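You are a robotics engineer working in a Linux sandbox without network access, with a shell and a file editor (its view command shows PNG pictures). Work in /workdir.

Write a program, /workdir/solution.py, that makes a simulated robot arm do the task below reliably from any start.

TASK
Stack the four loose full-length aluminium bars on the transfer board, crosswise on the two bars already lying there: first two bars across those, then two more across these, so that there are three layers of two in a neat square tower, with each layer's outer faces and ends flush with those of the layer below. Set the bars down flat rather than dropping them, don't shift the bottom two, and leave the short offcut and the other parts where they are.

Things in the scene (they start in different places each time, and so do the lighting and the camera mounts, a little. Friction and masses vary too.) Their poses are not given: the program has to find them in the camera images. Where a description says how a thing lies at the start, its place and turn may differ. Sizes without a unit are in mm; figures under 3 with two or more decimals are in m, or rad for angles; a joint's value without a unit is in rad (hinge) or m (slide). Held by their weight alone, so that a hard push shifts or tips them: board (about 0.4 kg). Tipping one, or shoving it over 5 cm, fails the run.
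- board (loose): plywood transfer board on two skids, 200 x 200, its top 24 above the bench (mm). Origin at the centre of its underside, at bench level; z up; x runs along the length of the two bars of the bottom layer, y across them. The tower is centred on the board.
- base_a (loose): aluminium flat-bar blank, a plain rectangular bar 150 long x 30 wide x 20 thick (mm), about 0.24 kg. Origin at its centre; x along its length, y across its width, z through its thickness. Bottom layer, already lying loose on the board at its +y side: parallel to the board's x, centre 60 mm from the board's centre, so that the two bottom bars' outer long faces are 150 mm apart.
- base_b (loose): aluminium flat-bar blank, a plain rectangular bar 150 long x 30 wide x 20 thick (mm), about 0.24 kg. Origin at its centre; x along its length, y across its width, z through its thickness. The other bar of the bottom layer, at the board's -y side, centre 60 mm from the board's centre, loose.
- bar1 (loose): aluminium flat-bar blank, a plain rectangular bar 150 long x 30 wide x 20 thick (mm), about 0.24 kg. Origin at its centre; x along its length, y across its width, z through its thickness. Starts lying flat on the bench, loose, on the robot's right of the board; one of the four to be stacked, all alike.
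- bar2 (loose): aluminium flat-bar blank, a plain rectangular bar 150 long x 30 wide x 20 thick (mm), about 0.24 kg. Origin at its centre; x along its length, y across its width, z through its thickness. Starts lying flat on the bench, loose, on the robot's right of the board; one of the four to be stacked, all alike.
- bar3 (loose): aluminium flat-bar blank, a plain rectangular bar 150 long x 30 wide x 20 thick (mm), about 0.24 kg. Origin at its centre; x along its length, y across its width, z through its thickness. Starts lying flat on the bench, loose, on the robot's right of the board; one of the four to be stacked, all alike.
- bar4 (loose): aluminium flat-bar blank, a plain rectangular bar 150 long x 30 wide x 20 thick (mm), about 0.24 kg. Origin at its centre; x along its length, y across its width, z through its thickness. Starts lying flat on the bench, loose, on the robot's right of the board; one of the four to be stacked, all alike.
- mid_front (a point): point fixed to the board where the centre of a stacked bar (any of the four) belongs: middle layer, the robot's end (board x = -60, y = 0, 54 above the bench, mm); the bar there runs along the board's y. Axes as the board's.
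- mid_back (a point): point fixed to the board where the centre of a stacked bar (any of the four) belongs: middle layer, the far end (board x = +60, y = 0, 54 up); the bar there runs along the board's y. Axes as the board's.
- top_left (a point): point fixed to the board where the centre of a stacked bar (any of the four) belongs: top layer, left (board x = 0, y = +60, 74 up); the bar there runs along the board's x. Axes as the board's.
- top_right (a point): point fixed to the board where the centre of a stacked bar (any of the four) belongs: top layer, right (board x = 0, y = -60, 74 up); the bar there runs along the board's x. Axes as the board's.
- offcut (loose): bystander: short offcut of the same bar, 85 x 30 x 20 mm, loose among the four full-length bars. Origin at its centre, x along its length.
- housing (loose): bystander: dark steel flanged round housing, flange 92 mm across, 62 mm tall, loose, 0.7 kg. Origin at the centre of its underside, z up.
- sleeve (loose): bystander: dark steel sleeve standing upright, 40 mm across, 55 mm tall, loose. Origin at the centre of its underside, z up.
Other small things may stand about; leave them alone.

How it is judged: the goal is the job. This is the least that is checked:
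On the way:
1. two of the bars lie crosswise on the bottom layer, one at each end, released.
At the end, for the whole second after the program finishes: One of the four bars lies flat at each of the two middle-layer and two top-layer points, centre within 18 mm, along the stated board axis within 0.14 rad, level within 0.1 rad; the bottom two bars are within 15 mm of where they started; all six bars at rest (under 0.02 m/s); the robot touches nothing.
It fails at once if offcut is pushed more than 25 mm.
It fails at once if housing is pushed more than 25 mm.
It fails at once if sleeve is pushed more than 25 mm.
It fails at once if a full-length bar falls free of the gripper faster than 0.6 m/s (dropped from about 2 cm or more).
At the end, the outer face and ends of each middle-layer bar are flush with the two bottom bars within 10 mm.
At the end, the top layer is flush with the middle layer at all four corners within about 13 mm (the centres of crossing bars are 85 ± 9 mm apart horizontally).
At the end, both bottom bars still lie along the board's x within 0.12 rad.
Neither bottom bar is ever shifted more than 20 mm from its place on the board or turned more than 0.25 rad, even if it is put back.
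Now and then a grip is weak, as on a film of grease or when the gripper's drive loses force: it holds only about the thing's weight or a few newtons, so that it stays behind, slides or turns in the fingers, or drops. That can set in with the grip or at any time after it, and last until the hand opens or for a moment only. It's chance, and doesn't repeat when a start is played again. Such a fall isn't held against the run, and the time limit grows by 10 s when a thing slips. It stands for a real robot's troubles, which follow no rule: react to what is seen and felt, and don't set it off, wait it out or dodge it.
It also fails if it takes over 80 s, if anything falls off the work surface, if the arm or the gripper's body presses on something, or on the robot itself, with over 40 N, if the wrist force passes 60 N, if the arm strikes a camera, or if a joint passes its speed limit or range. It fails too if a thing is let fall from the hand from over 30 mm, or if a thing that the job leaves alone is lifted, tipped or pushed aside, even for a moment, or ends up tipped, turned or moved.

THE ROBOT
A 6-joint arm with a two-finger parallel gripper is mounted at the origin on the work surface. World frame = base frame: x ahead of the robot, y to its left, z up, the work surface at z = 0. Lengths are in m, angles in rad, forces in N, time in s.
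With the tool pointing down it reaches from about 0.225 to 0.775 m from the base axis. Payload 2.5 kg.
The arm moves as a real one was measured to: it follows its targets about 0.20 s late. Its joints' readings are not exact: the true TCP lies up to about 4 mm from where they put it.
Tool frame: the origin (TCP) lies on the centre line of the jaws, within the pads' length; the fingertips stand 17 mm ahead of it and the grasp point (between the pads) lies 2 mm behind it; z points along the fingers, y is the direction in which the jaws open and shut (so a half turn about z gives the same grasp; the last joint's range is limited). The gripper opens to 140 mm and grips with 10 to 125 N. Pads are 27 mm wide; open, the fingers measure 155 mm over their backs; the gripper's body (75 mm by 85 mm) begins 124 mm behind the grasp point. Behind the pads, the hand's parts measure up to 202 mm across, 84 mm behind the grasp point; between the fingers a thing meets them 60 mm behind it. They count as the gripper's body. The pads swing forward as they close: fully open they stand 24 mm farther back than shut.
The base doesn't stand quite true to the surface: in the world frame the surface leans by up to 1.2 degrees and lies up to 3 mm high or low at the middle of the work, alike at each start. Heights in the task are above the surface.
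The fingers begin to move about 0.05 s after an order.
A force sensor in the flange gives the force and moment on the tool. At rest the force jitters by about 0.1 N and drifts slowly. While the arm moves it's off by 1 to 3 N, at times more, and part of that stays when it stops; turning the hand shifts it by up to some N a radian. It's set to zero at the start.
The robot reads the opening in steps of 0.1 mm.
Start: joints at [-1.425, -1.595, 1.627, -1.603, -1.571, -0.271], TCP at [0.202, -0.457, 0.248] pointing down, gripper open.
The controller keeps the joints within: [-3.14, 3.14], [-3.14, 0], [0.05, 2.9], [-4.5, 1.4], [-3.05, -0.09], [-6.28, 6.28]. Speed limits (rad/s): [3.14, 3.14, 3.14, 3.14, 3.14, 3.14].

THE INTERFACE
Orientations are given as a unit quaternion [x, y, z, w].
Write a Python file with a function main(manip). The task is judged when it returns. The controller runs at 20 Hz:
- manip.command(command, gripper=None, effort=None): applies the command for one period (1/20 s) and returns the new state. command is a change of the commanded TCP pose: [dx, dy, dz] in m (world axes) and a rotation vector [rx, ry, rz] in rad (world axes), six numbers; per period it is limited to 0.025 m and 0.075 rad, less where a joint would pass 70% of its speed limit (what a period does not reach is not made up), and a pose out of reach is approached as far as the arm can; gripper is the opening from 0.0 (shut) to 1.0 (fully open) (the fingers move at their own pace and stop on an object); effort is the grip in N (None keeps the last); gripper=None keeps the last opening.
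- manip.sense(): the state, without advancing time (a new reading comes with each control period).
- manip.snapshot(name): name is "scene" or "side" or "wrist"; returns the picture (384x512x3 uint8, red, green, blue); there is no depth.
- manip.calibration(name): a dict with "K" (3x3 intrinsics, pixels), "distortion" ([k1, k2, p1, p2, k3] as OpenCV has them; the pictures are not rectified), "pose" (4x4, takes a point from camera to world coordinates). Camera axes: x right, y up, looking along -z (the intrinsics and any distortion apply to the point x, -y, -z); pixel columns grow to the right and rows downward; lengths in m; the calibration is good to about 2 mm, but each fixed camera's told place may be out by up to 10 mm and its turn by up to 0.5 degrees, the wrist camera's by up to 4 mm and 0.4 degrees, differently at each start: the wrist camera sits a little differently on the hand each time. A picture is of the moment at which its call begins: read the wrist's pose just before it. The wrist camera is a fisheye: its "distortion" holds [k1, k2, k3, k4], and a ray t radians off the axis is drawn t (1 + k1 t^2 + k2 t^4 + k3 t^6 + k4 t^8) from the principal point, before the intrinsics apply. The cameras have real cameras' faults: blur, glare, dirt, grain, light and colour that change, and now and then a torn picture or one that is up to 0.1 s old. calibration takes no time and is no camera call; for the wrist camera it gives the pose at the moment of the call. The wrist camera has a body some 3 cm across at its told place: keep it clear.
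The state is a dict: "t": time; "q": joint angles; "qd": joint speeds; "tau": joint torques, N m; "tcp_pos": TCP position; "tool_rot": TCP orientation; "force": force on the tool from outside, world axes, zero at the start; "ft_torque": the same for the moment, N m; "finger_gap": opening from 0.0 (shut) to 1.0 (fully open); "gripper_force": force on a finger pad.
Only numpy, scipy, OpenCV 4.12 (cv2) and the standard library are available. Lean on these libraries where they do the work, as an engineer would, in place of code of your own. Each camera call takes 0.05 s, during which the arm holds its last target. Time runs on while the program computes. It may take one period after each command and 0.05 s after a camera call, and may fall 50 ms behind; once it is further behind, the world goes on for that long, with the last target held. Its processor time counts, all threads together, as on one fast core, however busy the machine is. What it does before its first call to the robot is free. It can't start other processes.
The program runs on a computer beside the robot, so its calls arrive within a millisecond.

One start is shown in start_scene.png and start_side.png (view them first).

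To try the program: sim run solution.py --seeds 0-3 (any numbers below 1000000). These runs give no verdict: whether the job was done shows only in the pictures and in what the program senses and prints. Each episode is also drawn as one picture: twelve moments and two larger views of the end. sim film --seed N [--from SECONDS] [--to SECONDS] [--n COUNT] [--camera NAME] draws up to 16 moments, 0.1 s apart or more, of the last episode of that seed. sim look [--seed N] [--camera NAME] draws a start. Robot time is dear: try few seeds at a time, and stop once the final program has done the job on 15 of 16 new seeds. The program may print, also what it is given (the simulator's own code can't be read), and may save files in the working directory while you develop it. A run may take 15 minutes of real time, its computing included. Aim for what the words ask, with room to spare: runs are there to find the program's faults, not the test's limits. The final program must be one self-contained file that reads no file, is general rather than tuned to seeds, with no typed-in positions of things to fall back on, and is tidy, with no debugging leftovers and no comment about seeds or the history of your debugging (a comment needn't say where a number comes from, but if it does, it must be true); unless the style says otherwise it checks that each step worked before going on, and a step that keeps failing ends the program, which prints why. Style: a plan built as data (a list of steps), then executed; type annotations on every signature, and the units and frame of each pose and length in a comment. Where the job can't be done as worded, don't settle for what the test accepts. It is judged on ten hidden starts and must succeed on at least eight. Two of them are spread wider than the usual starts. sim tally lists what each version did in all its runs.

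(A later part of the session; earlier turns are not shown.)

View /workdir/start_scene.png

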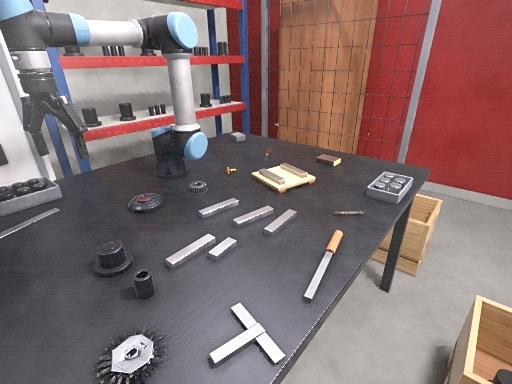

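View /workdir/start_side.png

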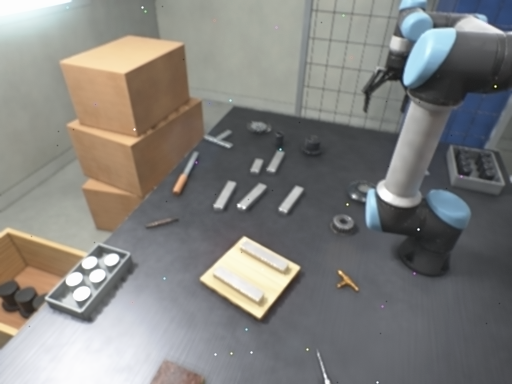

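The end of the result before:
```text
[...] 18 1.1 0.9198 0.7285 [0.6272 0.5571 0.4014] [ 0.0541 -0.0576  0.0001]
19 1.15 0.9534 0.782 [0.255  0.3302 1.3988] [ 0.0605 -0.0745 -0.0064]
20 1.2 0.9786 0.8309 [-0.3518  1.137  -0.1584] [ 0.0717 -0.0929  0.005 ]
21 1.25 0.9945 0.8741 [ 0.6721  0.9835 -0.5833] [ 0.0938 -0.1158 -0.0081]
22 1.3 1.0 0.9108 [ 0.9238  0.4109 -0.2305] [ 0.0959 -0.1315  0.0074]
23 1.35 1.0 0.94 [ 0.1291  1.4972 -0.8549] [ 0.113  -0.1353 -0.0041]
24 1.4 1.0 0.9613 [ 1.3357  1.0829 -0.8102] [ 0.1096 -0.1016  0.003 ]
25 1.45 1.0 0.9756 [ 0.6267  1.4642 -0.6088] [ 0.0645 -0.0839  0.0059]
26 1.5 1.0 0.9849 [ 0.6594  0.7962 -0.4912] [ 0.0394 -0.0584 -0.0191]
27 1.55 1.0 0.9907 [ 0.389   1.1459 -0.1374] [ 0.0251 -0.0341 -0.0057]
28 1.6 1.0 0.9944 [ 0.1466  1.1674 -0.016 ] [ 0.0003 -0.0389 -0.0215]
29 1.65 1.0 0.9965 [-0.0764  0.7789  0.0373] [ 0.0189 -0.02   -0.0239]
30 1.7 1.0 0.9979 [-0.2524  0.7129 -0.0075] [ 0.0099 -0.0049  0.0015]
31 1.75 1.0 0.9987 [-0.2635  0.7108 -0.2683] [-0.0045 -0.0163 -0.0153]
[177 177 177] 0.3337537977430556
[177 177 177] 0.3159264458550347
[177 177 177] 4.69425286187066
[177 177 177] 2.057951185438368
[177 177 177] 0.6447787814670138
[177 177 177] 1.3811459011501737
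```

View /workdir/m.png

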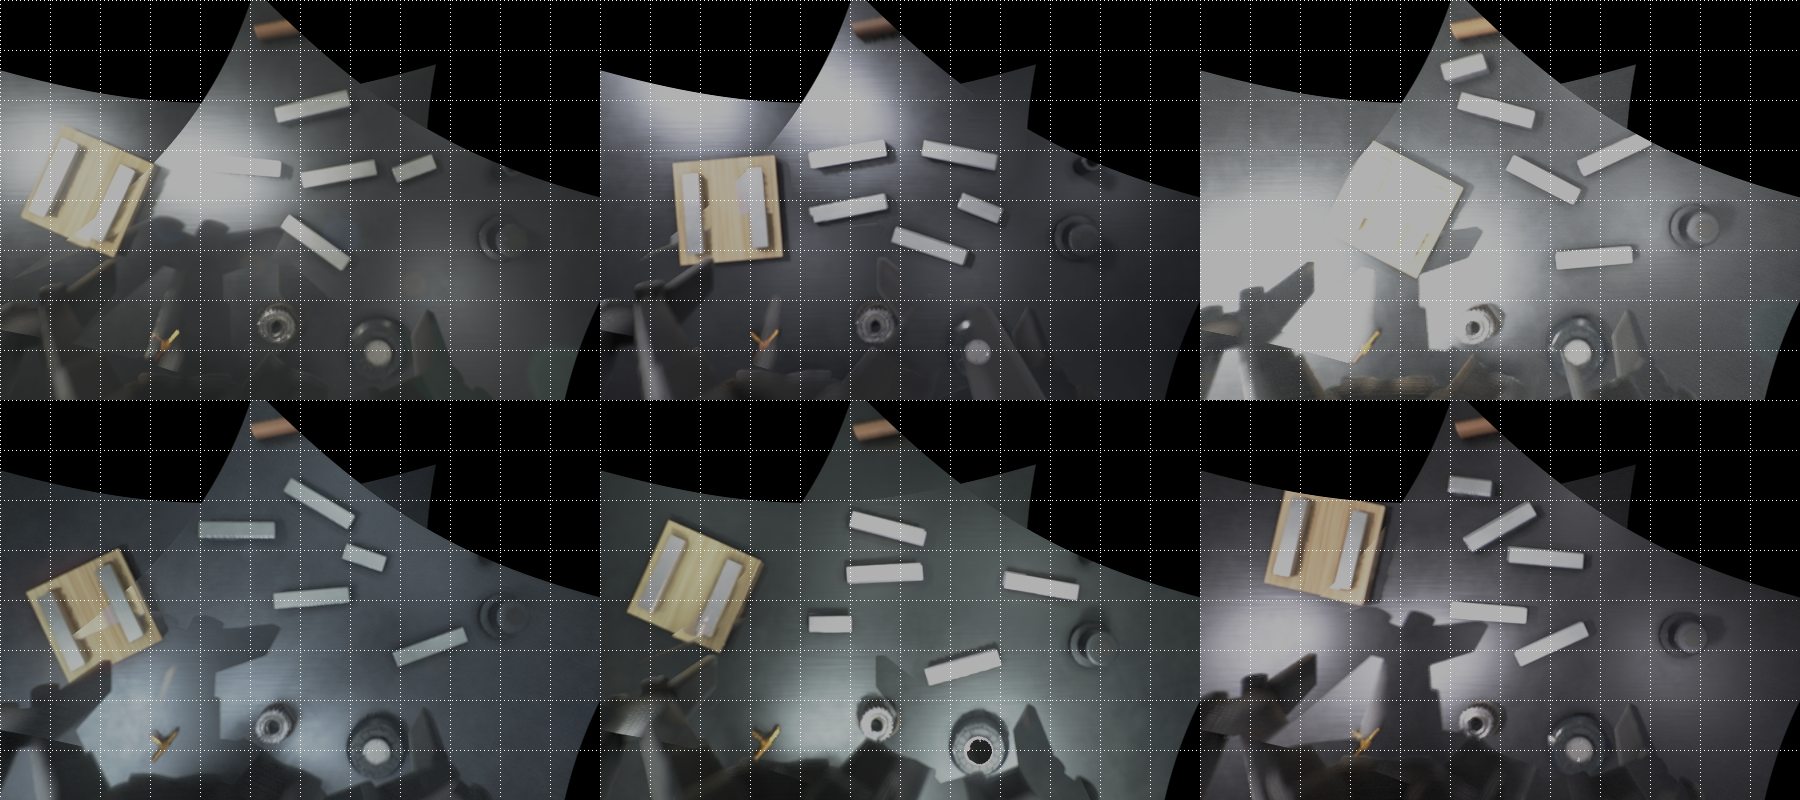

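```bash
cd /workdir; cat > part1.py <<'E'
"""Stack four aluminium bars crosswise on the two that lie on the transfer board.

The wrist camera surveys the bench. Box models are fitted to the edges in its
pictures, which also calibrates the camera's mount and the lean of the bench.
Each bar is then looked at closely, gripped, measured in the hand, set down by
touch and measured again on the tower.

Units: m, rad, N, s; image lengths in px. A pose is a 4x4 matrix that takes
points from a body's frame to the frame named in the comment beside it. Frames:
  world  the robot's base
  bench  the world, leaned and raised so that z = 0 is the work surface
  board  centre of the board's underside, x along the bottom bars, z up
  tool   the TCP, z along the fingers, y across the jaws
  bar    centre of a bar, x along its length, z up as it lies
"""
from __future__ import annotations

from dataclasses import dataclass, field
from typing import Any, Callable, Sequence

import cv2
import numpy as np
from scipy.optimize import least_squares
from scipy.spatial.transform import Rotation

Array = np.ndarray

# Sizes, m.
BAR = np.array([0.150, 0.030, 0.020])
BOARD_SIDE = 0.200
BOARD_TOP = 0.024
ROW = 0.060                  # from the tower's axis to the centre of each bar
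STROKE = 0.140               # the gripper's full opening

# Weights of red, green and blue that make a thing brighter than its surroundings.
METAL_ON_BENCH = np.array([0.3, 0.4, 0.3], np.float32)
METAL_ON_WOOD = np.array([-0.5, 0.0, 1.2], np.float32)
WOOD_ON_BENCH = np.array([1.0, 0.5, -1.0], np.float32)

# The part of the bench that is searched: x and y ranges, bench frame, and cell size, m.
SEARCH_X, SEARCH_Y, CELL = (0.20, 0.90), (-0.62, 0.55), 0.0025
WORK_MIDDLE = (0.52, 0.0)    # x, y about which the bench's lean is expressed, world, m


# ---------------------------------------------------------------- geometry

def pose(xyz: Sequence[float] = (0, 0, 0), rotvec: Sequence[float] = (0, 0, 0)) -> Array:
    """Pose from a translation (m) and a rotation vector (rad)."""
    result = np.eye(4)
    result[:3, :3] = cv2.Rodrigues(np.asarray(rotvec, float))[0]
    result[:3, 3] = xyz
    return result


def flat(x: float, y: float, z: float, yaw: float = 0.0) -> Array:
    """Level pose at x, y, z (m), turned by yaw (rad) about z."""
    return pose((x, y, z), (0, 0, yaw))


def inv(matrix: Array) -> Array:
    return np.linalg.inv(matrix)


def apply(matrix: Array, points: Array) -> Array:
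    return points @ matrix[:3, :3].T + matrix[:3, 3]


def rotvec_of(matrix: Array) -> Array:
    return Rotation.from_matrix(matrix[:3, :3]).as_rotvec()


def yaw_of(matrix: Array) -> float:
    return float(np.arctan2(matrix[1, 0], matrix[0, 0]))


# ------------------------------------------------------------------ vision

@dataclass
class View:
    """One wrist picture and where it was taken from."""
    image: Array             # float RGB
    free: Array              # 1 where the hand does not hide the scene
    tool: Array              # tool pose, world
    camera: Array            # camera pose as told, tool frame, with x right, y down, z ahead
    intrinsics: Array
    distortion: Array

    def eye(self, mount: Array) -> Array:
        """Camera pose, world; mount is the correction to the told pose, camera frame."""
        return self.tool @ self.camera @ mount

    def project(self, points: Array, mount: Array) -> Array:
        """Pixels (px) of points (world, m)."""
        rays = apply(inv(self.eye(mount)), points)
        plane = rays[:, :2] / np.maximum(rays[:, 2:], 1e-3)
        return cv2.fisheye.distortPoints(plane[None], self.intrinsics, self.distortion)[0]


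@dataclass(frozen=True)
class Face:
    """The rectangular top face of a box."""
    length: float            # m, along the body's x
    width: float             # m, along the body's y
    top: float               # height of the face in the body's frame, m
    depth: float             # how far the box's sides reach down from it, m
    colour: Array            # channel weights that bring the face out


@dataclass
class Edges:
    """Places where the outline of a face was found in one view."""
    view: View
    points: Array            # on the outline, body frame, m
    sides: Array             # 0 to 3: the +x, -x, +y or -y side
    normals: Array           # outward, in the image
    offsets: Array           # px: normal . pixel, of the edge found
    sought: Array            # the number of places tried on each side

    def residuals(self, body: Array, mount: Array) -> Array:
        """How far (px) the edges found lie outside those of a body at this pose (world)."""
        if not len(self.points):
            return np.zeros(0)
        pixels = self.view.project(apply(body, self.points), mount)
        return self.offsets - np.sum(pixels * self.normals, axis=1)


LOOSE_BAR = Face(BAR[0], BAR[1], BAR[2] / 2, BAR[2], METAL_ON_BENCH)
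STACKED_BAR = Face(BAR[0], BAR[1], BAR[2] / 2, BAR[2], METAL_ON_WOOD)
BOARD = Face(BOARD_SIDE, BOARD_SIDE, BOARD_TOP, 0.012, WOOD_ON_BENCH)


def hand_mask(shape: Sequence[int], gap: float) -> Array:
    """1 where the wrist picture is clear of the hand, at an opening of gap (m)."""
    # Outline (px) of the left finger at openings of 63 and 140 mm; the right one mirrors it.
    half = np.array([(206, 203), (208, 262), (192, 290), (200, 335), (250, 335), (250, 384),
                     (0, 384), (0, 322), (105, 238), (150, 220), (178, 203)], float)
    full = np.array([(150, 205), (152, 262), (135, 290), (175, 330), (250, 330), (250, 384),
                     (0, 384), (0, 262), (20, 250), (60, 228), (115, 205)], float)
    left = half + (full - half) * (gap - 0.063) / (STROKE - 0.063)
    right = left * (-1, 1) + (494, 0)
    right[6:8, 0] = shape[1]
    mask = np.ones(shape[:2], np.uint8)
    for outline in (left, right):
        cv2.fillPoly(mask, [np.round(outline).astype(np.int32)], 0)
    return mask


def sample(image: Array, pixels: Array) -> Array:
    """The image's values at an (n, m, 2) array of pixels; zero outside it."""
    return cv2.remap(image, pixels.astype(np.float32), None, cv2.INTER_LINEAR)


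def find_edges(view: View, face: Face, body: Array, mount: Array, reach: float,
               hidden: Callable[[Array], Array] | None = None) -> Edges:
    """Look for a face's outline within reach (m) of where its pose (world) puts it.

    Sides whose flank shows in the picture are left out, since the flank's upper and
    lower edges cannot be told apart. hidden marks pixels that something else covers.
    """
    half = np.array([face.length, face.width, 0.0]) / 2
    points, outward, sides = [], [], []
    for side, (axis, sign) in enumerate(((0, 1), (0, -1), (1, 1), (1, -1))):
        span = half[1 - axis] - 0.006
        for along in np.linspace(-span, span, max(4, round(span / 0.006))):
            points.append(np.eye(3)[axis] * sign * half[axis] + np.eye(3)[1 - axis] * along)
            outward.append(np.eye(3)[axis] * sign)
            sides.append(side)
    points = np.array(points) + (0, 0, face.top)
    outward, sides = np.array(outward), np.array(sides)

    def pixels_of(shift: Array) -> Array:
        return view.project(apply(body, points + shift), mount)

    pixels = pixels_of(np.zeros(3))
    tangents = pixels_of(np.cross((0, 0, 1e-3), outward)) - pixels
    tangents /= np.linalg.norm(tangents, axis=1, keepdims=True) + 1e-9
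    normals = tangents[:, ::-1] * (1, -1)
    scale = np.sum((pixels_of(outward * 1e-3) - pixels) * normals, axis=1) / 1e-3  # px per m
    normals *= np.sign(scale)[:, None]
    flank = np.sum((pixels_of(np.array([0, 0, -face.depth])) - pixels) * normals, axis=1)

    pitch = 0.5              # px between the samples of a profile
    count = int(max(2.0, reach * np.median(np.abs(scale))) / pitch) + 2
    steps = np.arange(-count, count + 1) * pitch
    grid = pixels[:, None] + normals[:, None] * steps[:, None]
    usable = (flank < 1.0) & (sample(view.free, grid).min(axis=1) > 0)
    if hidden is not None:
        usable &= ~hidden(pixels)
    profile = np.mean([sample(view.image, grid + tangents[:, None] * k) @ face.colour
                       for k in (-2.5, -1.25, 0, 1.25, 2.5)], axis=0)
    fall = -np.gradient(cv2.GaussianBlur(profile, (7, 1), 1.2), pitch, axis=1)
    nearness = 1 - 0.4 * (steps / steps[-1]) ** 2
    best = np.argmax((fall * nearness)[:, 1:-1], axis=1) + 1
    before, peak, after = (fall[np.arange(len(best)), best + k] for k in (-1, 0, 1))
    curve = np.minimum(before - 2 * peak + after, -1e-6)
    shift = 0.5 * (before - after) / curve
    found = usable & (peak > 1.5) & (np.abs(shift) < 2.0)
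    offsets = np.sum(pixels * normals, axis=1) + steps[best] + shift * pitch
    return Edges(view, points[found], sides[found], normals[found], offsets[found],
                 np.bincount(sides[usable], minlength=4))


def solve(residuals: Callable[[Array], Array], start: Array, sigmas: Array) -> Array:
    """Robust fit of parameters to residuals (px), with zero-mean priors of given sigmas."""
    def cost(scaled: Array) -> Array:
        errors = residuals(scaled * sigmas)
        return np.concatenate([errors / (1 + (errors / 0.8) ** 2) ** 0.3, 0.7 * scaled])
    return least_squares(cost, start / sigmas, method="lm", ftol=1e-3, xtol=1e-4,
                         diff_step=None).x * sigmas


def outline_map(views: Sequence[View], mount: Array, plane: Array, colour: Array,
                xs: Array, ys: Array) -> Array:
    """Brightness gradient on a grid (xs, ys in m) in a plane (pose, world), over all views.

    Gradients are squashed to at most unit length, so that faint edges count too.
    """
    grid = np.stack([*np.meshgrid(xs, ys), np.zeros((len(ys), len(xs)))], axis=-1)
    points = apply(plane, grid.reshape(-1, 3))
    total = np.zeros((len(ys), len(xs), 2), np.float32)
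    weights = np.full((len(ys), len(xs), 1), 0.02, np.float32)
    for view in views:
        pixels = view.project(points, mount).reshape(len(ys), len(xs), 2)
        top = cv2.GaussianBlur(sample(view.image @ colour, pixels), (0, 0), 0.8)
        slope = np.dstack([cv2.Sobel(top, -1, *order, scale=1 / 8) for order in ((1, 0), (0, 1))])
        rays = points - view.eye(mount)[:3, 3]
        steep = (rays[:, 2] ** 2 / np.sum(rays ** 2, axis=1)).reshape(top.shape) ** 2
        weight = (cv2.erode(sample(view.free, pixels), np.ones((5, 5))) * steep)[..., None]
        total += weight * slope / (np.linalg.norm(slope, axis=2, keepdims=True) + 3.0)
        weights += weight
    return total / weights


def find_rectangles(slope: Array, xs: Array, ys: Array, length: float, width: float,
                    ) -> list[tuple[float, float, float, float]]:
    """Bright rectangles of a size (m) in an outline map: (score, x, y, yaw), best first."""
    rows, cols = slope.shape[:2]
    half_l, half_w = length / 2 / CELL, width / 2 / CELL
    # Each piece of the outline: centre (cells), axis of its normal, sign of the gradient.
    pieces = [((k * half_l * 2 / 3, s * half_w), 1, -s) for k in (-1, 0, 1) for s in (-1, 1)]
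    pieces += [((s * half_l, 0), 0, -s) for s in (-1, 1)]
    hits = []
    size = int(np.hypot(rows, cols))
    for yaw in np.arange(0, np.pi / 2 if length == width else np.pi, np.radians(4)):
        cos, sin = np.cos(yaw), np.sin(yaw)
        turn = np.array([[cos, -sin], [sin, cos]])
        to_map = np.c_[turn, (np.array([cols, rows]) - turn @ (size, size)) / 2]
        turned = cv2.warpAffine(cv2.transform(slope, turn.T), to_map, (size, size),
                                flags=cv2.INTER_LINEAR | cv2.WARP_INVERSE_MAP)
        across = (cv2.blur(turned[..., 0], (1, int(half_w * 1.5) | 1)),
                  cv2.blur(turned[..., 1], (int(half_l * 0.6) | 1, 1)))
        margin = int(half_l) + 2
        inner = size - 2 * margin
        parts = []
        for (dx, dy), axis, sign in pieces:
            col, row = margin + round(dx), margin + round(dy)
            parts.append(across[axis][row:row + inner, col:col + inner] * sign)
        score = 0.5 * (np.min(parts, axis=0) + np.mean(parts, axis=0))
        peaks = (score > 0.2) & (score >= cv2.dilate(score, np.ones((9, 9))))
        for row, col in zip(*np.nonzero(peaks)):
            x, y = to_map @ (col + margin, row + margin, 1) * CELL + (xs[0], ys[0])
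            hits.append((float(score[row, col]), x, y, yaw))
    kept: list[tuple[float, float, float, float]] = []
    for hit in sorted(hits, reverse=True):
        seen = [apply(inv(flat(x, y, 0, yaw)), np.array([hit[1], hit[2], 0]))
                for _, x, y, yaw in kept]
        if all(abs(p[0]) > length * 0.6 or abs(p[1]) > width * 0.8 for p in seen):
            kept.append(hit)
    return kept
E
cat > t2.py <<'E'
import pickle,time
from part1 import *
np.set_printoptions(precision=2,suppress=True,linewidth=200)
cv2.setNumThreads(1)
def mkview(s,c,im):
    T=pose(s['tcp_pos'],Rotation.from_quat(s['tool_rot']).as_rotvec())
    return View(im.astype('f4'),hand_mask(im.shape,s['finger_gap']*.14),T,inv(T)@c['pose']@np.diag([1,-1,-1,1.]),c['K'],c['distortion'])
outs=[]
for i in range(6):
    rec,log=pickle.load(open(f'data/a{i}.pkl','rb'))
    V=[mkview(*rec[k][1:]) for k in (2,3,5,6,7)]
    xs,ys=np.arange(*SEARCH_X,CELL),np.arange(*SEARCH_Y,CELL);I=np.eye(4)
    t=time.process_time()
    g=outline_map(V,I,flat(0,0,.02),METAL_ON_BENCH,xs,ys);t1=time.process_time()
    B=find_rectangles(g,xs,ys,.15,.03);t2=time.process_time()
    g2=outline_map(V,I,flat(0,0,.024),WOOD_ON_BENCH,xs,ys)
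    W=find_rectangles(g2,xs,ys,.2,.2)
    print(i,t1-t,t2-t1,time.process_time()-t2);print(np.array(B).T);print(np.array(W).T)
    b=W[0];B=[h for h in B if np.hypot(h[1]-b[1],h[2]-b[2])>.13][:4]
    bodies=[(BOARD,flat(b[1],b[2],0,b[3]))]+[(LOOSE_BAR,flat(h[1],h[2],.01,h[3])) for h in B]
    sig=np.r_[[.0025]*3,[.004]*3,.003,.015,.015,.7,.7,[.02,.02,.1]*len(bodies)]
    def un(p):
        bench=pose((*WORK_MIDDLE,p[6]),(p[7],p[8],0))@flat(-WORK_MIDDLE[0],0,0)
        return pose(p[:3],p[3:6]),[bench@T@flat(q[0],q[1],0,q[2]) for (f,T),q in zip(bodies,p[11:].reshape(-1,3))]
    p=np.zeros(len(sig));t=time.process_time()
    for reach in (.009,.004):
        m,Ts=un(p)
        E=[(k,find_edges(v,bodies[k][0],Ts[k],m,reach)) for v in V for k in range(len(bodies))]
        E=[e for e in E if len(e[1].points)]
        def res(p):
            m,Ts=un(p);return np.concatenate([e.residuals(Ts[k],m)-p[9+(k>0)] for k,e in E])
        p=solve(res,p,sig);r=res(p)
    print(' BA',round(time.process_time()-t,2),len(r),np.median(abs(r)).round(2),np.mean(abs(r)<1).round(2),'mount',p[:3]*1e3,np.degrees(p[3:6]),'bench',(p[6]*1e3).round(1),np.degrees(p[7:9]),'bias',p[9:11])
    row=[]
    for v in V[1:]:
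        im=(v.image*(.6+.4*v.free[...,None])*1.3).astype('u1').copy()
        for k,e in E:
            if e.view is v:
                px=v.project(apply(un(p)[1][k],e.points),un(p)[0]);rr=e.residuals(un(p)[1][k],un(p)[0])
                for q,n,x in zip(px,e.normals,rr): cv2.circle(im,tuple(np.round(q+n*x).astype(int)),1,(0,255,0) if abs(x-p[9+(k>0)])<1 else (255,0,0),-1)
        row.append(im)
    outs.append(np.hstack(row))
cv2.imwrite('m.png',np.vstack(outs[:3])[...,::-1])
E
OMP_NUM_THREADS=1 python3 t2.py
```

View /workdir/m.png

```text
0 0.308872099 1.0162988739999999 0.7459851670000002
[[ 0.86  0.85  0.81  0.71  0.48  0.34  0.25  0.21]
 [ 0.55  0.69  0.42  0.57  0.5   0.55  0.57  0.43]
 [-0.18 -0.12 -0.13  0.01  0.28  0.4  -0.35  0.34]
 [ 1.75  1.82  0.98  1.47  2.72  2.72  1.88  1.19]]
[[0.66 0.2 ]
 [0.52 0.57]
 [0.32 0.44]
 [1.19 1.19]]
 BA 0.53 251 0.13 1.0 mount [ 0.42 -0.85 -0.26] [ 0.26 -0.43 -0.15] bench -0.1 [0.89 0.41] bias [0.06 0.42]
1 0.282384757 1.1468376409999994 0.8068071360000006
[[ 0.88  0.88  0.87  0.81  0.37  0.3   0.29  0.25  0.24  0.2 ]
 [ 0.41  0.49  0.59  0.6   0.5   0.49  0.57  0.39  0.51  0.47]
 [-0.16  0.   -0.22  0.    0.31  0.18  0.22  0.27  0.27 -0.29]
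 [ 1.26  1.75  1.4   1.75  0.07  0.07  1.68  1.68  0.07  1.26]]
[[0.81]
 [0.48]
 [0.24]
 [0.07]]
 BA 0.44 288 0.13 1.0 mount [-0.58  0.96  1.16] [ 0.23 -0.01  0.12] bench 1.3 [0.68 0.27] bias [0.56 0.38]
2 0.15728952799999973 0.8624702160000002 0.5691282069999994
[[ 0.81  0.75  0.74  0.34  0.22  0.2 ]
 [ 0.68  0.54  0.38  0.59  0.78  0.39]
 [-0.09 -0.19 -0.29 -0.33 -0.05  0.12]
 [ 1.33  1.12  1.68  1.95  1.95  1.12]]
[[0.42]
 [0.48]
 [0.11]
 [1.05]]
 BA 0.51 309 0.1 1.0 mount [-1.92 -0.84  0.13] [0.26 0.09 0.33] bench 0.4 [0.8  0.81] bias [1.37 1.34]
3 0.14691975100000043 0.8979254500000007 0.6020476059999993
[[ 0.85  0.85  0.82  0.8   0.38  0.27  0.26  0.22  0.22]
 [ 0.69  0.51  0.64  0.41  0.49  0.58  0.41  0.4   0.53]
 [-0.14 -0.12  0.03 -0.36  0.26 -0.26  0.36  0.25  0.38]
 [ 1.05  1.68  1.54  1.95  0.42  1.26  0.42  2.09  2.09]]
[[0.55]
 [0.47]
 [0.31]
 [0.49]]
 BA 0.49 283 0.11 1.0 mount [ 3.22 -1.78 -0.51] [ 0.11 -0.18  0.33] bench -0.2 [0.59 0.77] bias [0.49 0.4 ]
4 0.16095677500000072 0.9373282609999993 0.5848307330000004
[[ 0.87  0.85  0.81  0.75  0.58  0.36  0.29  0.25  0.25  0.23  0.23]
 [ 0.64  0.55  0.53  0.37  0.5   0.56  0.55  0.46  0.57  0.44  0.29]
 [-0.08 -0.07 -0.38 -0.22  0.26  0.38  0.29  0.07  0.33  0.32 -0.26]
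 [ 1.33  1.61  1.4   1.88  2.72  2.72  2.72  1.47  2.72  1.19  1.61]]
[[0.8 ]
 [0.53]
 [0.31]
 [1.19]]
 BA 0.47 248 0.07 1.0 mount [ 0.43  1.49 -1.24] [ 0.11 -0.18  0.41] bench -2.2 [0.79 0.64] bias [0.31 0.73]
5 0.14019229400000022 0.9402995359999995 0.5887421049999997
[[ 0.85  0.85  0.83  0.77  0.57  0.43  0.28  0.22  0.2 ]
 [ 0.59  0.41  0.65  0.47  0.6   0.62  0.52  0.73  0.69]
 [-0.19 -0.2  -0.1  -0.07  0.2   0.32  0.25 -0.01  0.21]
 [ 1.47  2.02  2.09  1.47  2.93  2.86  1.4   1.47  1.33]]
[[0.51]
 [0.61]
 [0.25]
 [1.33]]
 BA 0.37 282 0.11 0.99 mount [-0.27  2.27  0.15] [-0.04 -0.23  0.  ] bench -0.5 [0.74 0.86] bias [0.22 0.55]
```

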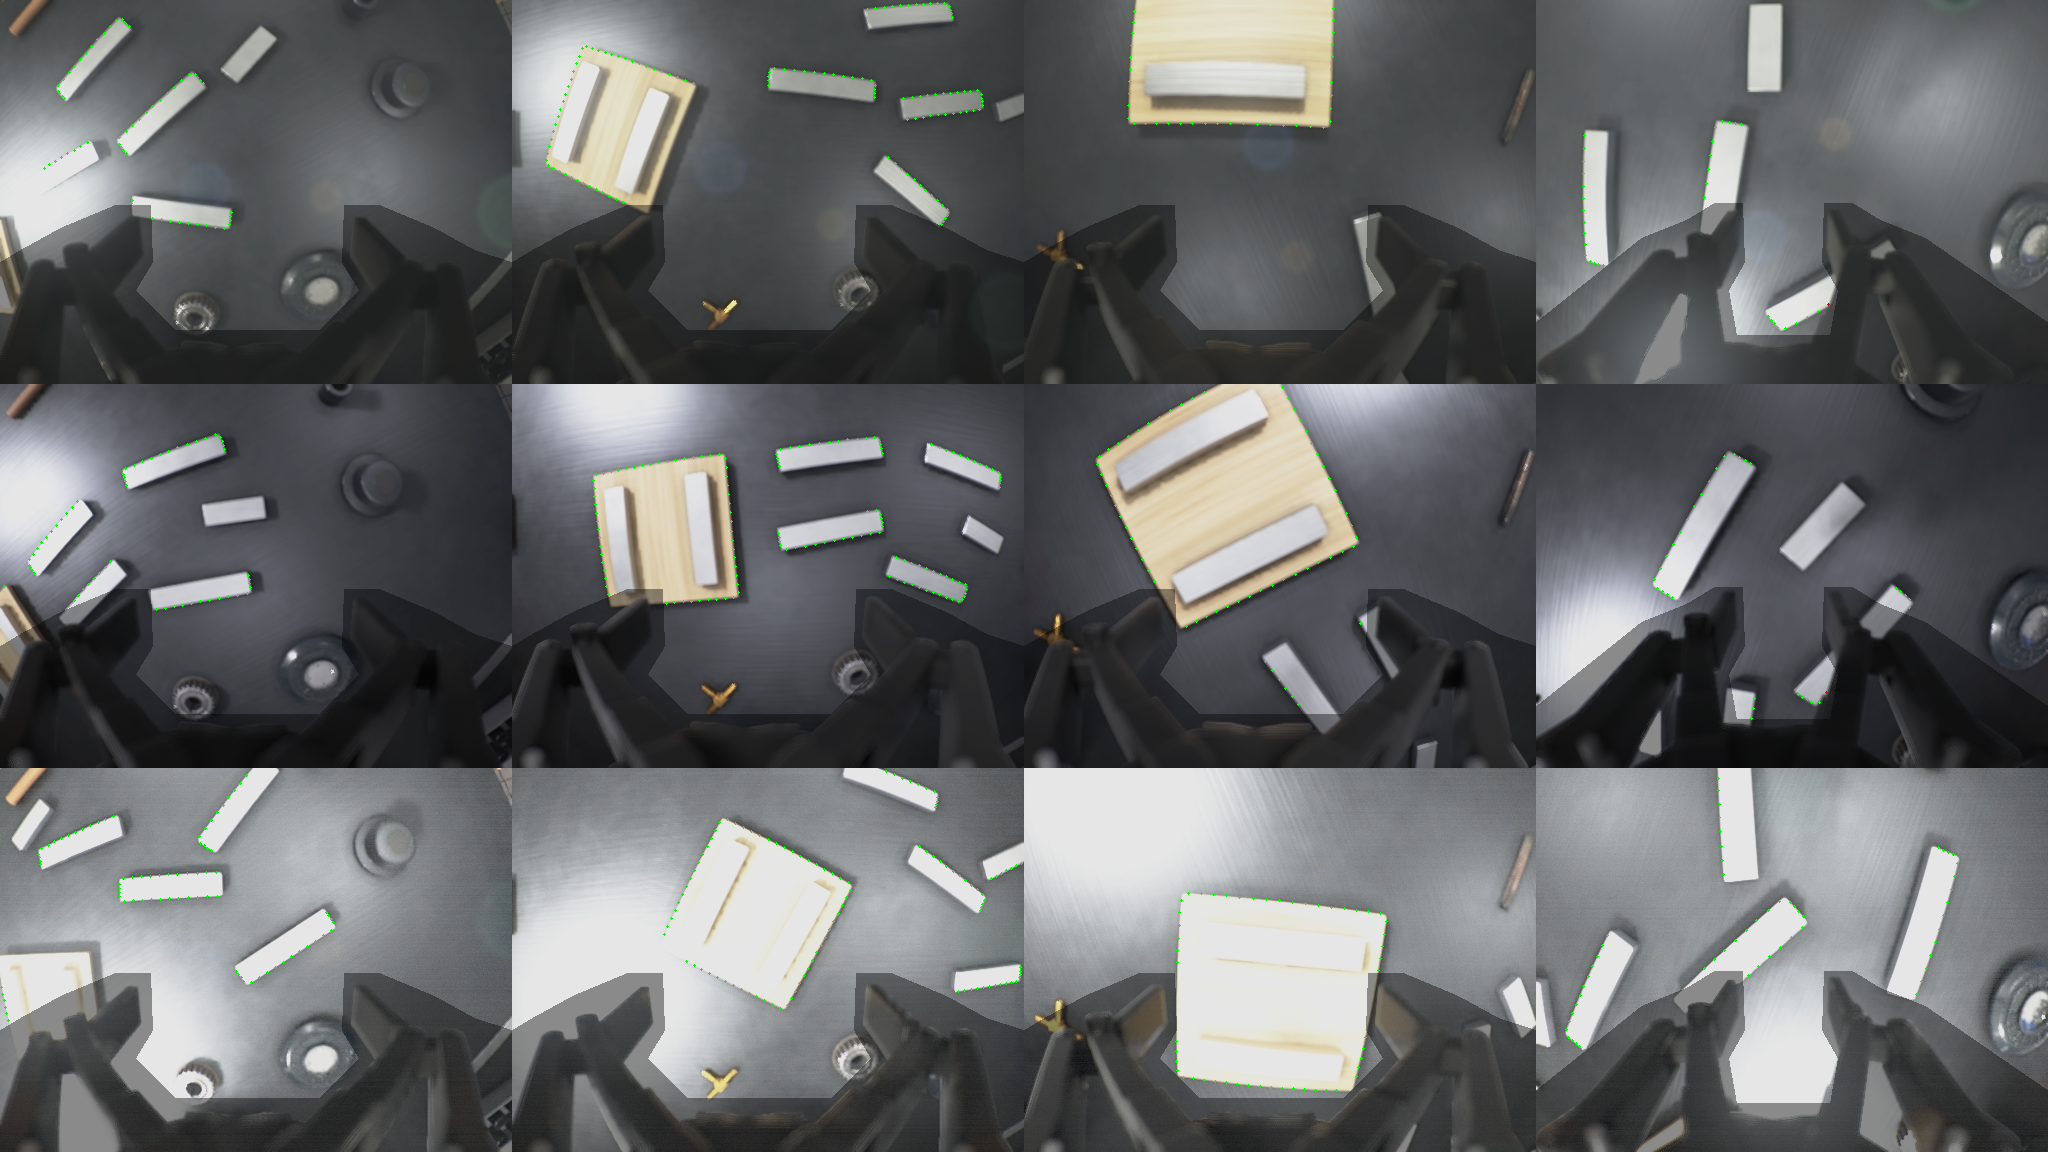

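```bash
cd /workdir; cat > probe2.py <<'E'

import pickle
np.set_printoptions(precision=4,suppress=True,linewidth=200)
DOWN=pose(rotvec=(np.pi,0,0))
def main(m):
    s=m.sense();tp=lambda s:pose(s['tcp_pos'],Rotation.from_quat(s['tool_rot']).as_rotvec())
    S={'T':tp(s)};rec=[];log=[]
    def step(T,**k):
        s=m.command(np.r_[T[:3,3]-S['T'][:3,3],rotvec_of(T@inv(S['T']))],**k);S['T']=T;log.append(s);return s
    def go(T,w=9,**k):
        A=S['T'];d=T[:3,3]-A[:3,3];r=rotvec_of(T@inv(A))
        n=int(max(np.linalg.norm(d)/0.022*1.5,np.linalg.norm(r)/0.07*1.5,(3*np.linalg.norm(d))**.5*20))+1
        for u in np.linspace(0,1,n+1)[1:]:
            u=3*u*u-2*u**3;X=pose(rotvec=r*u)@A;X[:3,3]=A[:3,3]+d*u;step(X,**k)
        for i in range(w):step(T)
    def look():
        s=m.sense();c=m.calibration('wrist');im=m.snapshot('wrist');rec.append(('wrist',s,c,im));T=tp(s)
        return View(im.astype('f4'),hand_mask(im.shape,s['finger_gap']*.14),T,inv(T)@c['pose']@np.diag([1,-1,-1,1.]),c['K'],c['distortion'])
    def touch(v):
        f0=m.sense()['force'][2]
        for i in range(60):
            s=step(flat(0,0,-v/20)@S['T']);print('  ',round(S['T'][2,3],4),round(s['tcp_pos'][2],4),round(s['force'][2]-f0,1),s['ft_torque'])
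            if s['force'][2]-f0>4:break
        T=S['T'].copy();T[2,3]=s['tcp_pos'][2]
        for i in range(8):
            s=step(T);print('  *',round(S['T'][2,3],4),round(s['tcp_pos'][2],4),round(s['force'][2]-f0,1),s['ft_torque'])
    V=[]
    for x,y,a in ((.53,-.28,-1.57),(.53,-.06,-1.57),(.53,.16,-1.57),(.5,.2,0)):
        go(flat(x,y,.28,a)@DOWN);V.append(look())
    xs,ys=np.arange(*SEARCH_X,CELL),np.arange(*SEARCH_Y,CELL);I=np.eye(4);t=m.sense()['t']
    B=find_rectangles(outline_map(V,I,flat(0,0,.02),METAL_ON_BENCH,xs,ys),xs,ys,.15,.03)
    W=find_rectangles(outline_map(V,I,flat(0,0,.024),WOOD_ON_BENCH,xs,ys),xs,ys,.2,.2)
    print(np.array(B).T,np.array(W).T)
    b=W[0];B=[h for h in B if np.hypot(h[1]-b[1],h[2]-b[2])>.13][:4]
    bodies=[(BOARD,flat(b[1],b[2],0,(b[3]+np.pi/4)%(np.pi/2)-np.pi/4))]+[(LOOSE_BAR,flat(h[1],h[2],.01,h[3]-np.pi)) for h in B]
    sig=np.r_[[.0025]*3,[.004]*3,.003,.015,.015,.7,.7,[.02,.02,.1]*len(bodies)]
    def un(p):
        bench=pose((*WORK_MIDDLE,p[6]),(p[7],p[8],0))@flat(-WORK_MIDDLE[0],0,0)
        return pose(p[:3],p[3:6]),[bench@T@flat(q[0],q[1],0,q[2]) for (f,T),q in zip(bodies,p[11:].reshape(-1,3))]
    p=np.zeros(len(sig))
    for reach in (.009,.004):
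        mm,Ts=un(p)
        E=[(k,find_edges(v,bodies[k][0],Ts[k],mm,reach)) for v in V for k in range(len(bodies))]
        E=[e for e in E if len(e[1].points)]
        def res(p):
            mm,Ts=un(p);return np.concatenate([e.residuals(Ts[k],mm)-p[9+(k>0)] for k,e in E])
        p=solve(res,p,sig)
    print(p[:11],t,step(S['T'])['t'])
    mm,Ts=un(p);bar=Ts[1]
    go(bar@flat(0,0,.09)@DOWN,gripper=.056/.14);look()
    go(bar@flat(0,0,.012)@DOWN);touch(.008)
    go(flat(0,0,.003)@S['T'],w=4);G=inv(S['T'])@bar
    for i in range(10):
        s=step(S['T'],gripper=0,effort=60);print(s['finger_gap']*140,s['gripper_force'],s['force'])
    look();go(flat(0,0,.075)@S['T']);look();print(m.sense())
    slot=Ts[0]@flat(.06,0,.054,-np.pi/2)
    go(flat(0,0,.03)@slot@inv(G));look()
    go(flat(0,0,.006)@slot@inv(G));print('expect',(slot@inv(G))[2,3]);touch(.01);look()
    for i in range(6):step(S['T'],gripper=.056/.14)
    go(flat(0,0,.06)@S['T']);look()
    pickle.dump((rec,log),open('data/b_%d.pkl'%int(abs(m.calibration('scene')['pose'][0][3])*1e5),'wb'))
E
cat part1.py probe2.py > p2.py; sim run p2.py --seeds 2-3 | cut -c1-200
```

```text
seed 2: ran (20.05 s, 0.55 s of it while the program computed)
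  peaks (forces smoothed over 0.04 s; joint_speed as a share of its limit): {'wrist_N': 9.58, 'joint_speed': 0.41}
  printed:
    [[ 0.8324  0.829   0.8075  0.7486  0.3783  0.3202  0.2578  0.2507  0.2449  0.2216  0.2154  0.2056]
     [ 0.6909  0.4169  0.5552  0.572   0.5438  0.4952  0.576   0.8531  0.8482  0.8739  0.4509  0.8439]
     [-0.1197 -0.1261 -0.1724  0.0192  0.3906  0.2754 -0.3538 -0.0768 -0.4053 -0.1949  0.3839 -0.4668]
     [ 1.8151  0.9076  1.7453  1.4661  2.7227  2.7227  1.885   1.7453  2.8623  1.7453  1.1868  1.5359]] [[0.6956]
     [0.5195]
     [0.3265]
     [1.1868]]
    [ 0.0005 -0.0017  0.0001  0.0008 -0.0048 -0.0014  0.0007  0.0112  0.0074 -0.0889  0.421 ] 6.7 7.3
       0.0196 0.0203 -0.2 [-0.0373 -0.0273  0.0188]
       0.0192 0.0202 -0.2 [-0.0264  0.0116  0.0166]
       0.0188 0.02 -0.1 [-0.0122 -0.0148  0.0126]
       0.0184 0.0197 -0.1 [-0.038  -0.0122  0.0051]
       0.018 0.0194 -0.1 [-0.0337 -0.0139  0.0179]
       0.0176 0.0191 -0.1 [-0.0429 -0.0204  0.0211]
       0.0172 0.0187 -0.1 [-0.0373 -0.0177  0.0006]
       0.0168 0.0184 -0.0 [-0.0467 -0.0131  0.0137]
       0.0164 0.018 -0.1 [-0.0332 -0.0148  0.0026]
       0.016 0.0176 0.0 [-0.0375 -0.0024  0.0167]
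       0.0156 0.0172 -0.2 [-0.0291  0.0015  0.0206]
       0.0152 0.0168 0.3 [-0.0276 -0.016   0.0026]
       0.0148 0.0164 0.1 [-0.0346 -0.0068  0.0176]
       0.0144 0.016 0.2 [-0.0206 -0.0065  0.019 ]
       0.014 0.0156 0.0 [-0.0154 -0.0003  0.0157]
       0.0136 0.0152 -0.0 [-0.0372 -0.0031  0.0055]
       0.0132 0.0148 0.1 [-0.0417 -0.0045  0.0324]
       0.0128 0.0144 0.1 [-0.0367  0.0002  0.0181]
       0.0124 0.014 -0.1 [-0.0257 -0.0173  0.0072]
       0.012 0.0136 0.4 [-0.0463 -0.0123 -0.008 ]
       0.0116 0.0132 0.1 [-0.0352 -0.0132 -0.0009]
       0.0112 0.0128 8.2 [ 0.1637  0.7681 -0.0207]
      * 0.0128 0.0127 10.1 [ 0.409   1.486  -0.0502]
      * 0.0128 0.0128 8.9 [ 0.3954  1.4503 -0.0503]
      * 0.0128 0.0128 5.8 [ 0.2479  1.0041 -0.0345]
      * 0.0128 0.0128 4.2 [ 0.1628  0.6938 -0.0274]
      * 0.0128 0.0129 3.0 [ 0.0997  0.4838 -0.0063]
      * 0.0128 0.0129 2.3 [ 0.0746  0.3497 -0.0133]
      * 0.0128 0.0129 2.1 [ 0.0264  0.2875 -0.0132]
      * 0.0128 0.0129 1.6 [0.0349 0.2245 0.0054]
    56.023999999999994 0.0 [ 0.1388 -0.7244  0.1278]
    46.04099999999999 0.0 [ 0.1383 -0.6278 -0.1811]
    33.67399999999999 1.041625253856182 [-0.5829 -0.8042  0.1214]
    26.968999999999994 61.707741022109985 [-0.4986 -0.2758 -0.1517]
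    26.968999999999994 61.97636604309082 [ 0.4103 -0.6658  2.919 ]
    26.968999999999994 61.97221755981445 [ 0.4005 -0.611   2.8155]
    26.968999999999994 61.971155405044556 [ 0.6766 -0.8202  2.6028]
    26.968999999999994 61.97000741958618 [ 0.5982 -0.8297  2.5937]
    26.968999999999994 61.97013974189758 [ 0.5752 -0.7698  2.4121]
    26.968999999999994 61.9692063331604 [ 0.5446 -0.9166  2.3445]
    {'t': 13.55, 'q': array([-0.3679, -1.0346,  1.3194, -1.844 , -1.563 ,  0.9709]), 'qd': array([-0.0005, -0.0015, -0.0066,  0.0073, -0.0023,  0.0029]), 'tau': array([ -0.5592, -47.3924, -24.1308,  -
    expect 0.06536527673752668
       0.0709 0.0712 0.0 [-0.0218 -0.0209  0.0325]
       0.0704 0.0711 -0.2 [-0.0158 -0.0236  0.0221]
       0.0699 0.0709 -0.1 [-0.0286 -0.032   0.0266]
       0.0694 0.0706 -0.1 [-0.0383 -0.0162  0.0346]
       0.0689 0.0703 -0.0 [-0.0375 -0.0216  0.0278]
       0.0684 0.0699 0.1 [-0.0349 -0.0143  0.0136]
       0.0679 0.0694 -0.0 [-0.034  -0.025   0.0215]
       0.0674 0.0689 0.0 [-0.031  -0.0288  0.0372]
       0.0669 0.0685 -0.0 [-0.0304 -0.0215  0.036 ]
       0.0664 0.068 -0.2 [-0.0266 -0.0172  0.0336]
       0.0659 0.0675 -0.1 [-0.0265 -0.0127  0.0335]
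       0.0654 0.067 0.5 [-0.0462 -0.0255  0.0228]
       0.0649 0.0665 -0.0 [-0.0291 -0.0266  0.021 ]
       0.0644 0.066 -0.4 [-0.0295 -0.0172  0.034 ]
       0.0639 0.0656 6.2 [-0.2613  0.3966  0.0064]
      * 0.0656 0.0655 10.2 [-0.3667  0.6022 -0.    ]
      * 0.0656 0.0655 9.7 [-0.3546  0.5766 -0.0019]
      * 0.0656 0.0656 6.5 [-0.23    0.1482 -0.0032]
      * 0.0656 0.0656 4.6 [-0.1269 -0.0727  0.0251]
      * 0.0656 0.0656 3.7 [-0.0953 -0.1979  0.0656]
      * 0.0656 0.0656 3.4 [-0.1277 -0.1981  0.0541]
      * 0.0656 0.0657 3.0 [-0.1243 -0.1915  0.0572]
      * 0.0656 0.0657 2.9 [-0.1143 -0.1884  0.0554]
seed 3: ran (20.06 s, 1.01 s of it while the program computed)
  peaks (forces smoothed over 0.04 s; joint_speed as a share of its limit): {'wrist_N': 22.77, 'joint_speed': 0.41}
  printed:
    [[ 0.8915  0.8855  0.879   0.8751  0.4131  0.3492  0.3394  0.2643  0.2557  0.2478  0.2212  0.2188]
     [ 0.4861  0.595   0.411   0.5925  0.4744  0.8585  0.4859  0.5695  0.8763  0.853   0.3907  0.8428]
     [ 0.0032  0.0047 -0.1594 -0.2189  0.3118 -0.0783  0.1823  0.2222 -0.1793 -0.4067  0.2659 -0.4674]
     [ 1.7453  1.7453  1.2566  1.3963  0.0698  1.7453  0.0698  1.6755  1.7453  2.8623  1.6057  1.3265]] [[0.8333]
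     [0.4816]
     [0.2447]
     [0.0698]]
    [-0.0002  0.0002  0.0011  0.0018  0.0007  0.0035  0.0014  0.0108  0.0073  0.5192  0.4456] 6.7 7.7583
       0.0233 0.0239 -0.3 [-0.0361 -0.011  -0.0035]
       0.0229 0.0238 0.0 [-0.0594 -0.0089  0.0128]
       0.0225 0.0236 0.0 [-0.0589 -0.0326 -0.0019]
       0.0221 0.0234 0.3 [-0.0477 -0.0173 -0.0044]
       0.0217 0.0231 0.2 [-0.0367 -0.0125 -0.0008]
       0.0213 0.0227 0.0 [-0.0393 -0.007  -0.0002]
       0.0209 0.0224 0.3 [-0.0562 -0.0138  0.0062]
       0.0205 0.022 0.1 [-0.0532 -0.0115  0.0106]
       0.0201 0.0216 -0.1 [-0.0485 -0.0199 -0.0033]
       0.0197 0.0212 0.1 [-0.0339 -0.0201  0.0014]
       0.0193 0.0208 -0.1 [-0.0321 -0.0217 -0.0088]
       0.0189 0.0204 -0.3 [-0.0522 -0.009   0.0012]
       0.0185 0.02 -0.1 [-0.0266 -0.0254 -0.0009]
       0.0181 0.0196 -0.1 [-0.033  -0.0337  0.0006]
       0.0177 0.0192 -0.3 [-0.0343 -0.0058  0.0087]
       0.0173 0.0188 -0.3 [-0.0356 -0.0182 -0.0157]
       0.0169 0.0184 -0.2 [-0.0385 -0.0265  0.0097]
       0.0165 0.018 -0.1 [-0.036  -0.0159  0.0051]
       0.0161 0.0176 0.1 [-0.0355 -0.0032  0.0013]
       0.0157 0.0172 0.1 [-0.05   -0.0152 -0.0015]
       0.0153 0.0168 -0.2 [-0.045  -0.0135 -0.0009]
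       0.0149 0.0164 -0.4 [-0.0537 -0.0116 -0.0074]
       0.0145 0.0162 13.0 [ 0.397   1.7613 -0.0543]
      * 0.0162 0.0161 22.8 [ 0.7484  3.2963 -0.0946]
      * 0.0162 0.0161 21.2 [ 0.7169  3.2953 -0.1017]
      * 0.0162 0.0162 14.0 [ 0.459   2.2426 -0.0552]
      * 0.0162 0.0162 9.7 [ 0.3056  1.5871 -0.0478]
      * 0.0162 0.0162 6.9 [ 0.2132  1.1297 -0.0525]
      * 0.0162 0.0162 4.8 [ 0.1256  0.7924 -0.0156]
      * 0.0162 0.0162 4.0 [ 0.1002  0.6488 -0.0295]
      * 0.0162 0.0163 3.4 [ 0.0792  0.5264 -0.0164]
    56.023999999999994 0.0 [ 0.1994 -0.096  -0.7598]
    46.04099999999999 0.0 [ 0.233  -0.3216 -0.8596]
    33.67399999999999 0.0 [ 0.1388 -0.3145 -0.8546]
    27.118 61.457977294921875 [0.2441 0.179  4.4773]
    27.118 61.14866852760315 [ 1.0196 -0.2853  2.6472]
    27.118 61.14585757255554 [ 0.9822 -0.3492  2.3867]
    27.118 61.146451234817505 [ 0.9823 -0.1846  2.3499]
    27.118 61.14615082740784 [ 0.9314 -0.3236  2.3516]
    27.118 61.14572525024414 [ 0.9624 -0.358   2.3247]
    27.118 61.14668011665344 [ 0.8493 -0.3899  2.0348]
    {'t': 14.1083, 'q': array([-0.2808, -1.5363,  1.974 , -1.9979, -1.5624,  1.1011]), 'qd': array([-0.0011, -0.0019, -0.0064,  0.0099, -0.0009, -0.0008]), 'tau': array([ -0.4144, -23.9127, -22.9715, 
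    expect 0.0653931096583383
       0.0709 0.0713 -0.2 [-0.0507 -0.0256 -0.0009]
       0.0704 0.0712 -0.1 [-0.0576 -0.0191 -0.0046]
       0.0699 0.071 -0.0 [-0.0521 -0.0205  0.0104]
       0.0694 0.0707 -0.1 [-0.0575 -0.0117 -0.0029]
       0.0689 0.0703 -0.2 [-0.0729 -0.0059 -0.0019]
       0.0684 0.0699 -0.4 [-0.0607 -0.0079  0.0042]
       0.0679 0.0695 -0.3 [-0.0548 -0.0315  0.0037]
       0.0674 0.069 -0.3 [-0.0465 -0.028  -0.0003]
       0.0669 0.0685 -0.1 [-0.0686 -0.0233  0.0065]
       0.0664 0.068 -0.4 [-0.0561 -0.025   0.0011]
       0.0659 0.0675 -0.7 [-0.0454 -0.0182 -0.0044]
       0.0654 0.0671 -0.6 [-0.0425 -0.0107  0.0001]
       0.0649 0.0666 -0.3 [-0.0532 -0.0019  0.0108]
       0.0644 0.0661 0.0 [-0.0522 -0.0266  0.0061]
       0.0639 0.0656 0.4 [-0.0539  0.0034  0.0011]
       0.0634 0.0653 8.2 [-0.2185  0.3761 -0.0151]
      * 0.0653 0.0652 12.5 [-0.295   0.5413 -0.0021]
      * 0.0653 0.0652 11.6 [-0.2721  0.5087 -0.0048]
      * 0.0653 0.0653 7.2 [-0.1227 -0.0937 -0.0179]
      * 0.0653 0.0653 4.9 [-0.0671 -0.3493  0.0217]
      * 0.0653 0.0653 4.2 [-0.0974 -0.3096  0.026 ]
      * 0.0653 0.0653 3.7 [-0.1115 -0.2797  0.0239]
      * 0.0653 0.0653 3.5 [-0.138  -0.2694  0.0189]
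      * 0.0653 0.0653 3.1 [-0.1392 -0.2609  0.0082]
seed 2 drawn, picture: /workdir/pics/film_9_2.png
seed 3 drawn, picture: /workdir/pics/film_9_3.png
2 run
```

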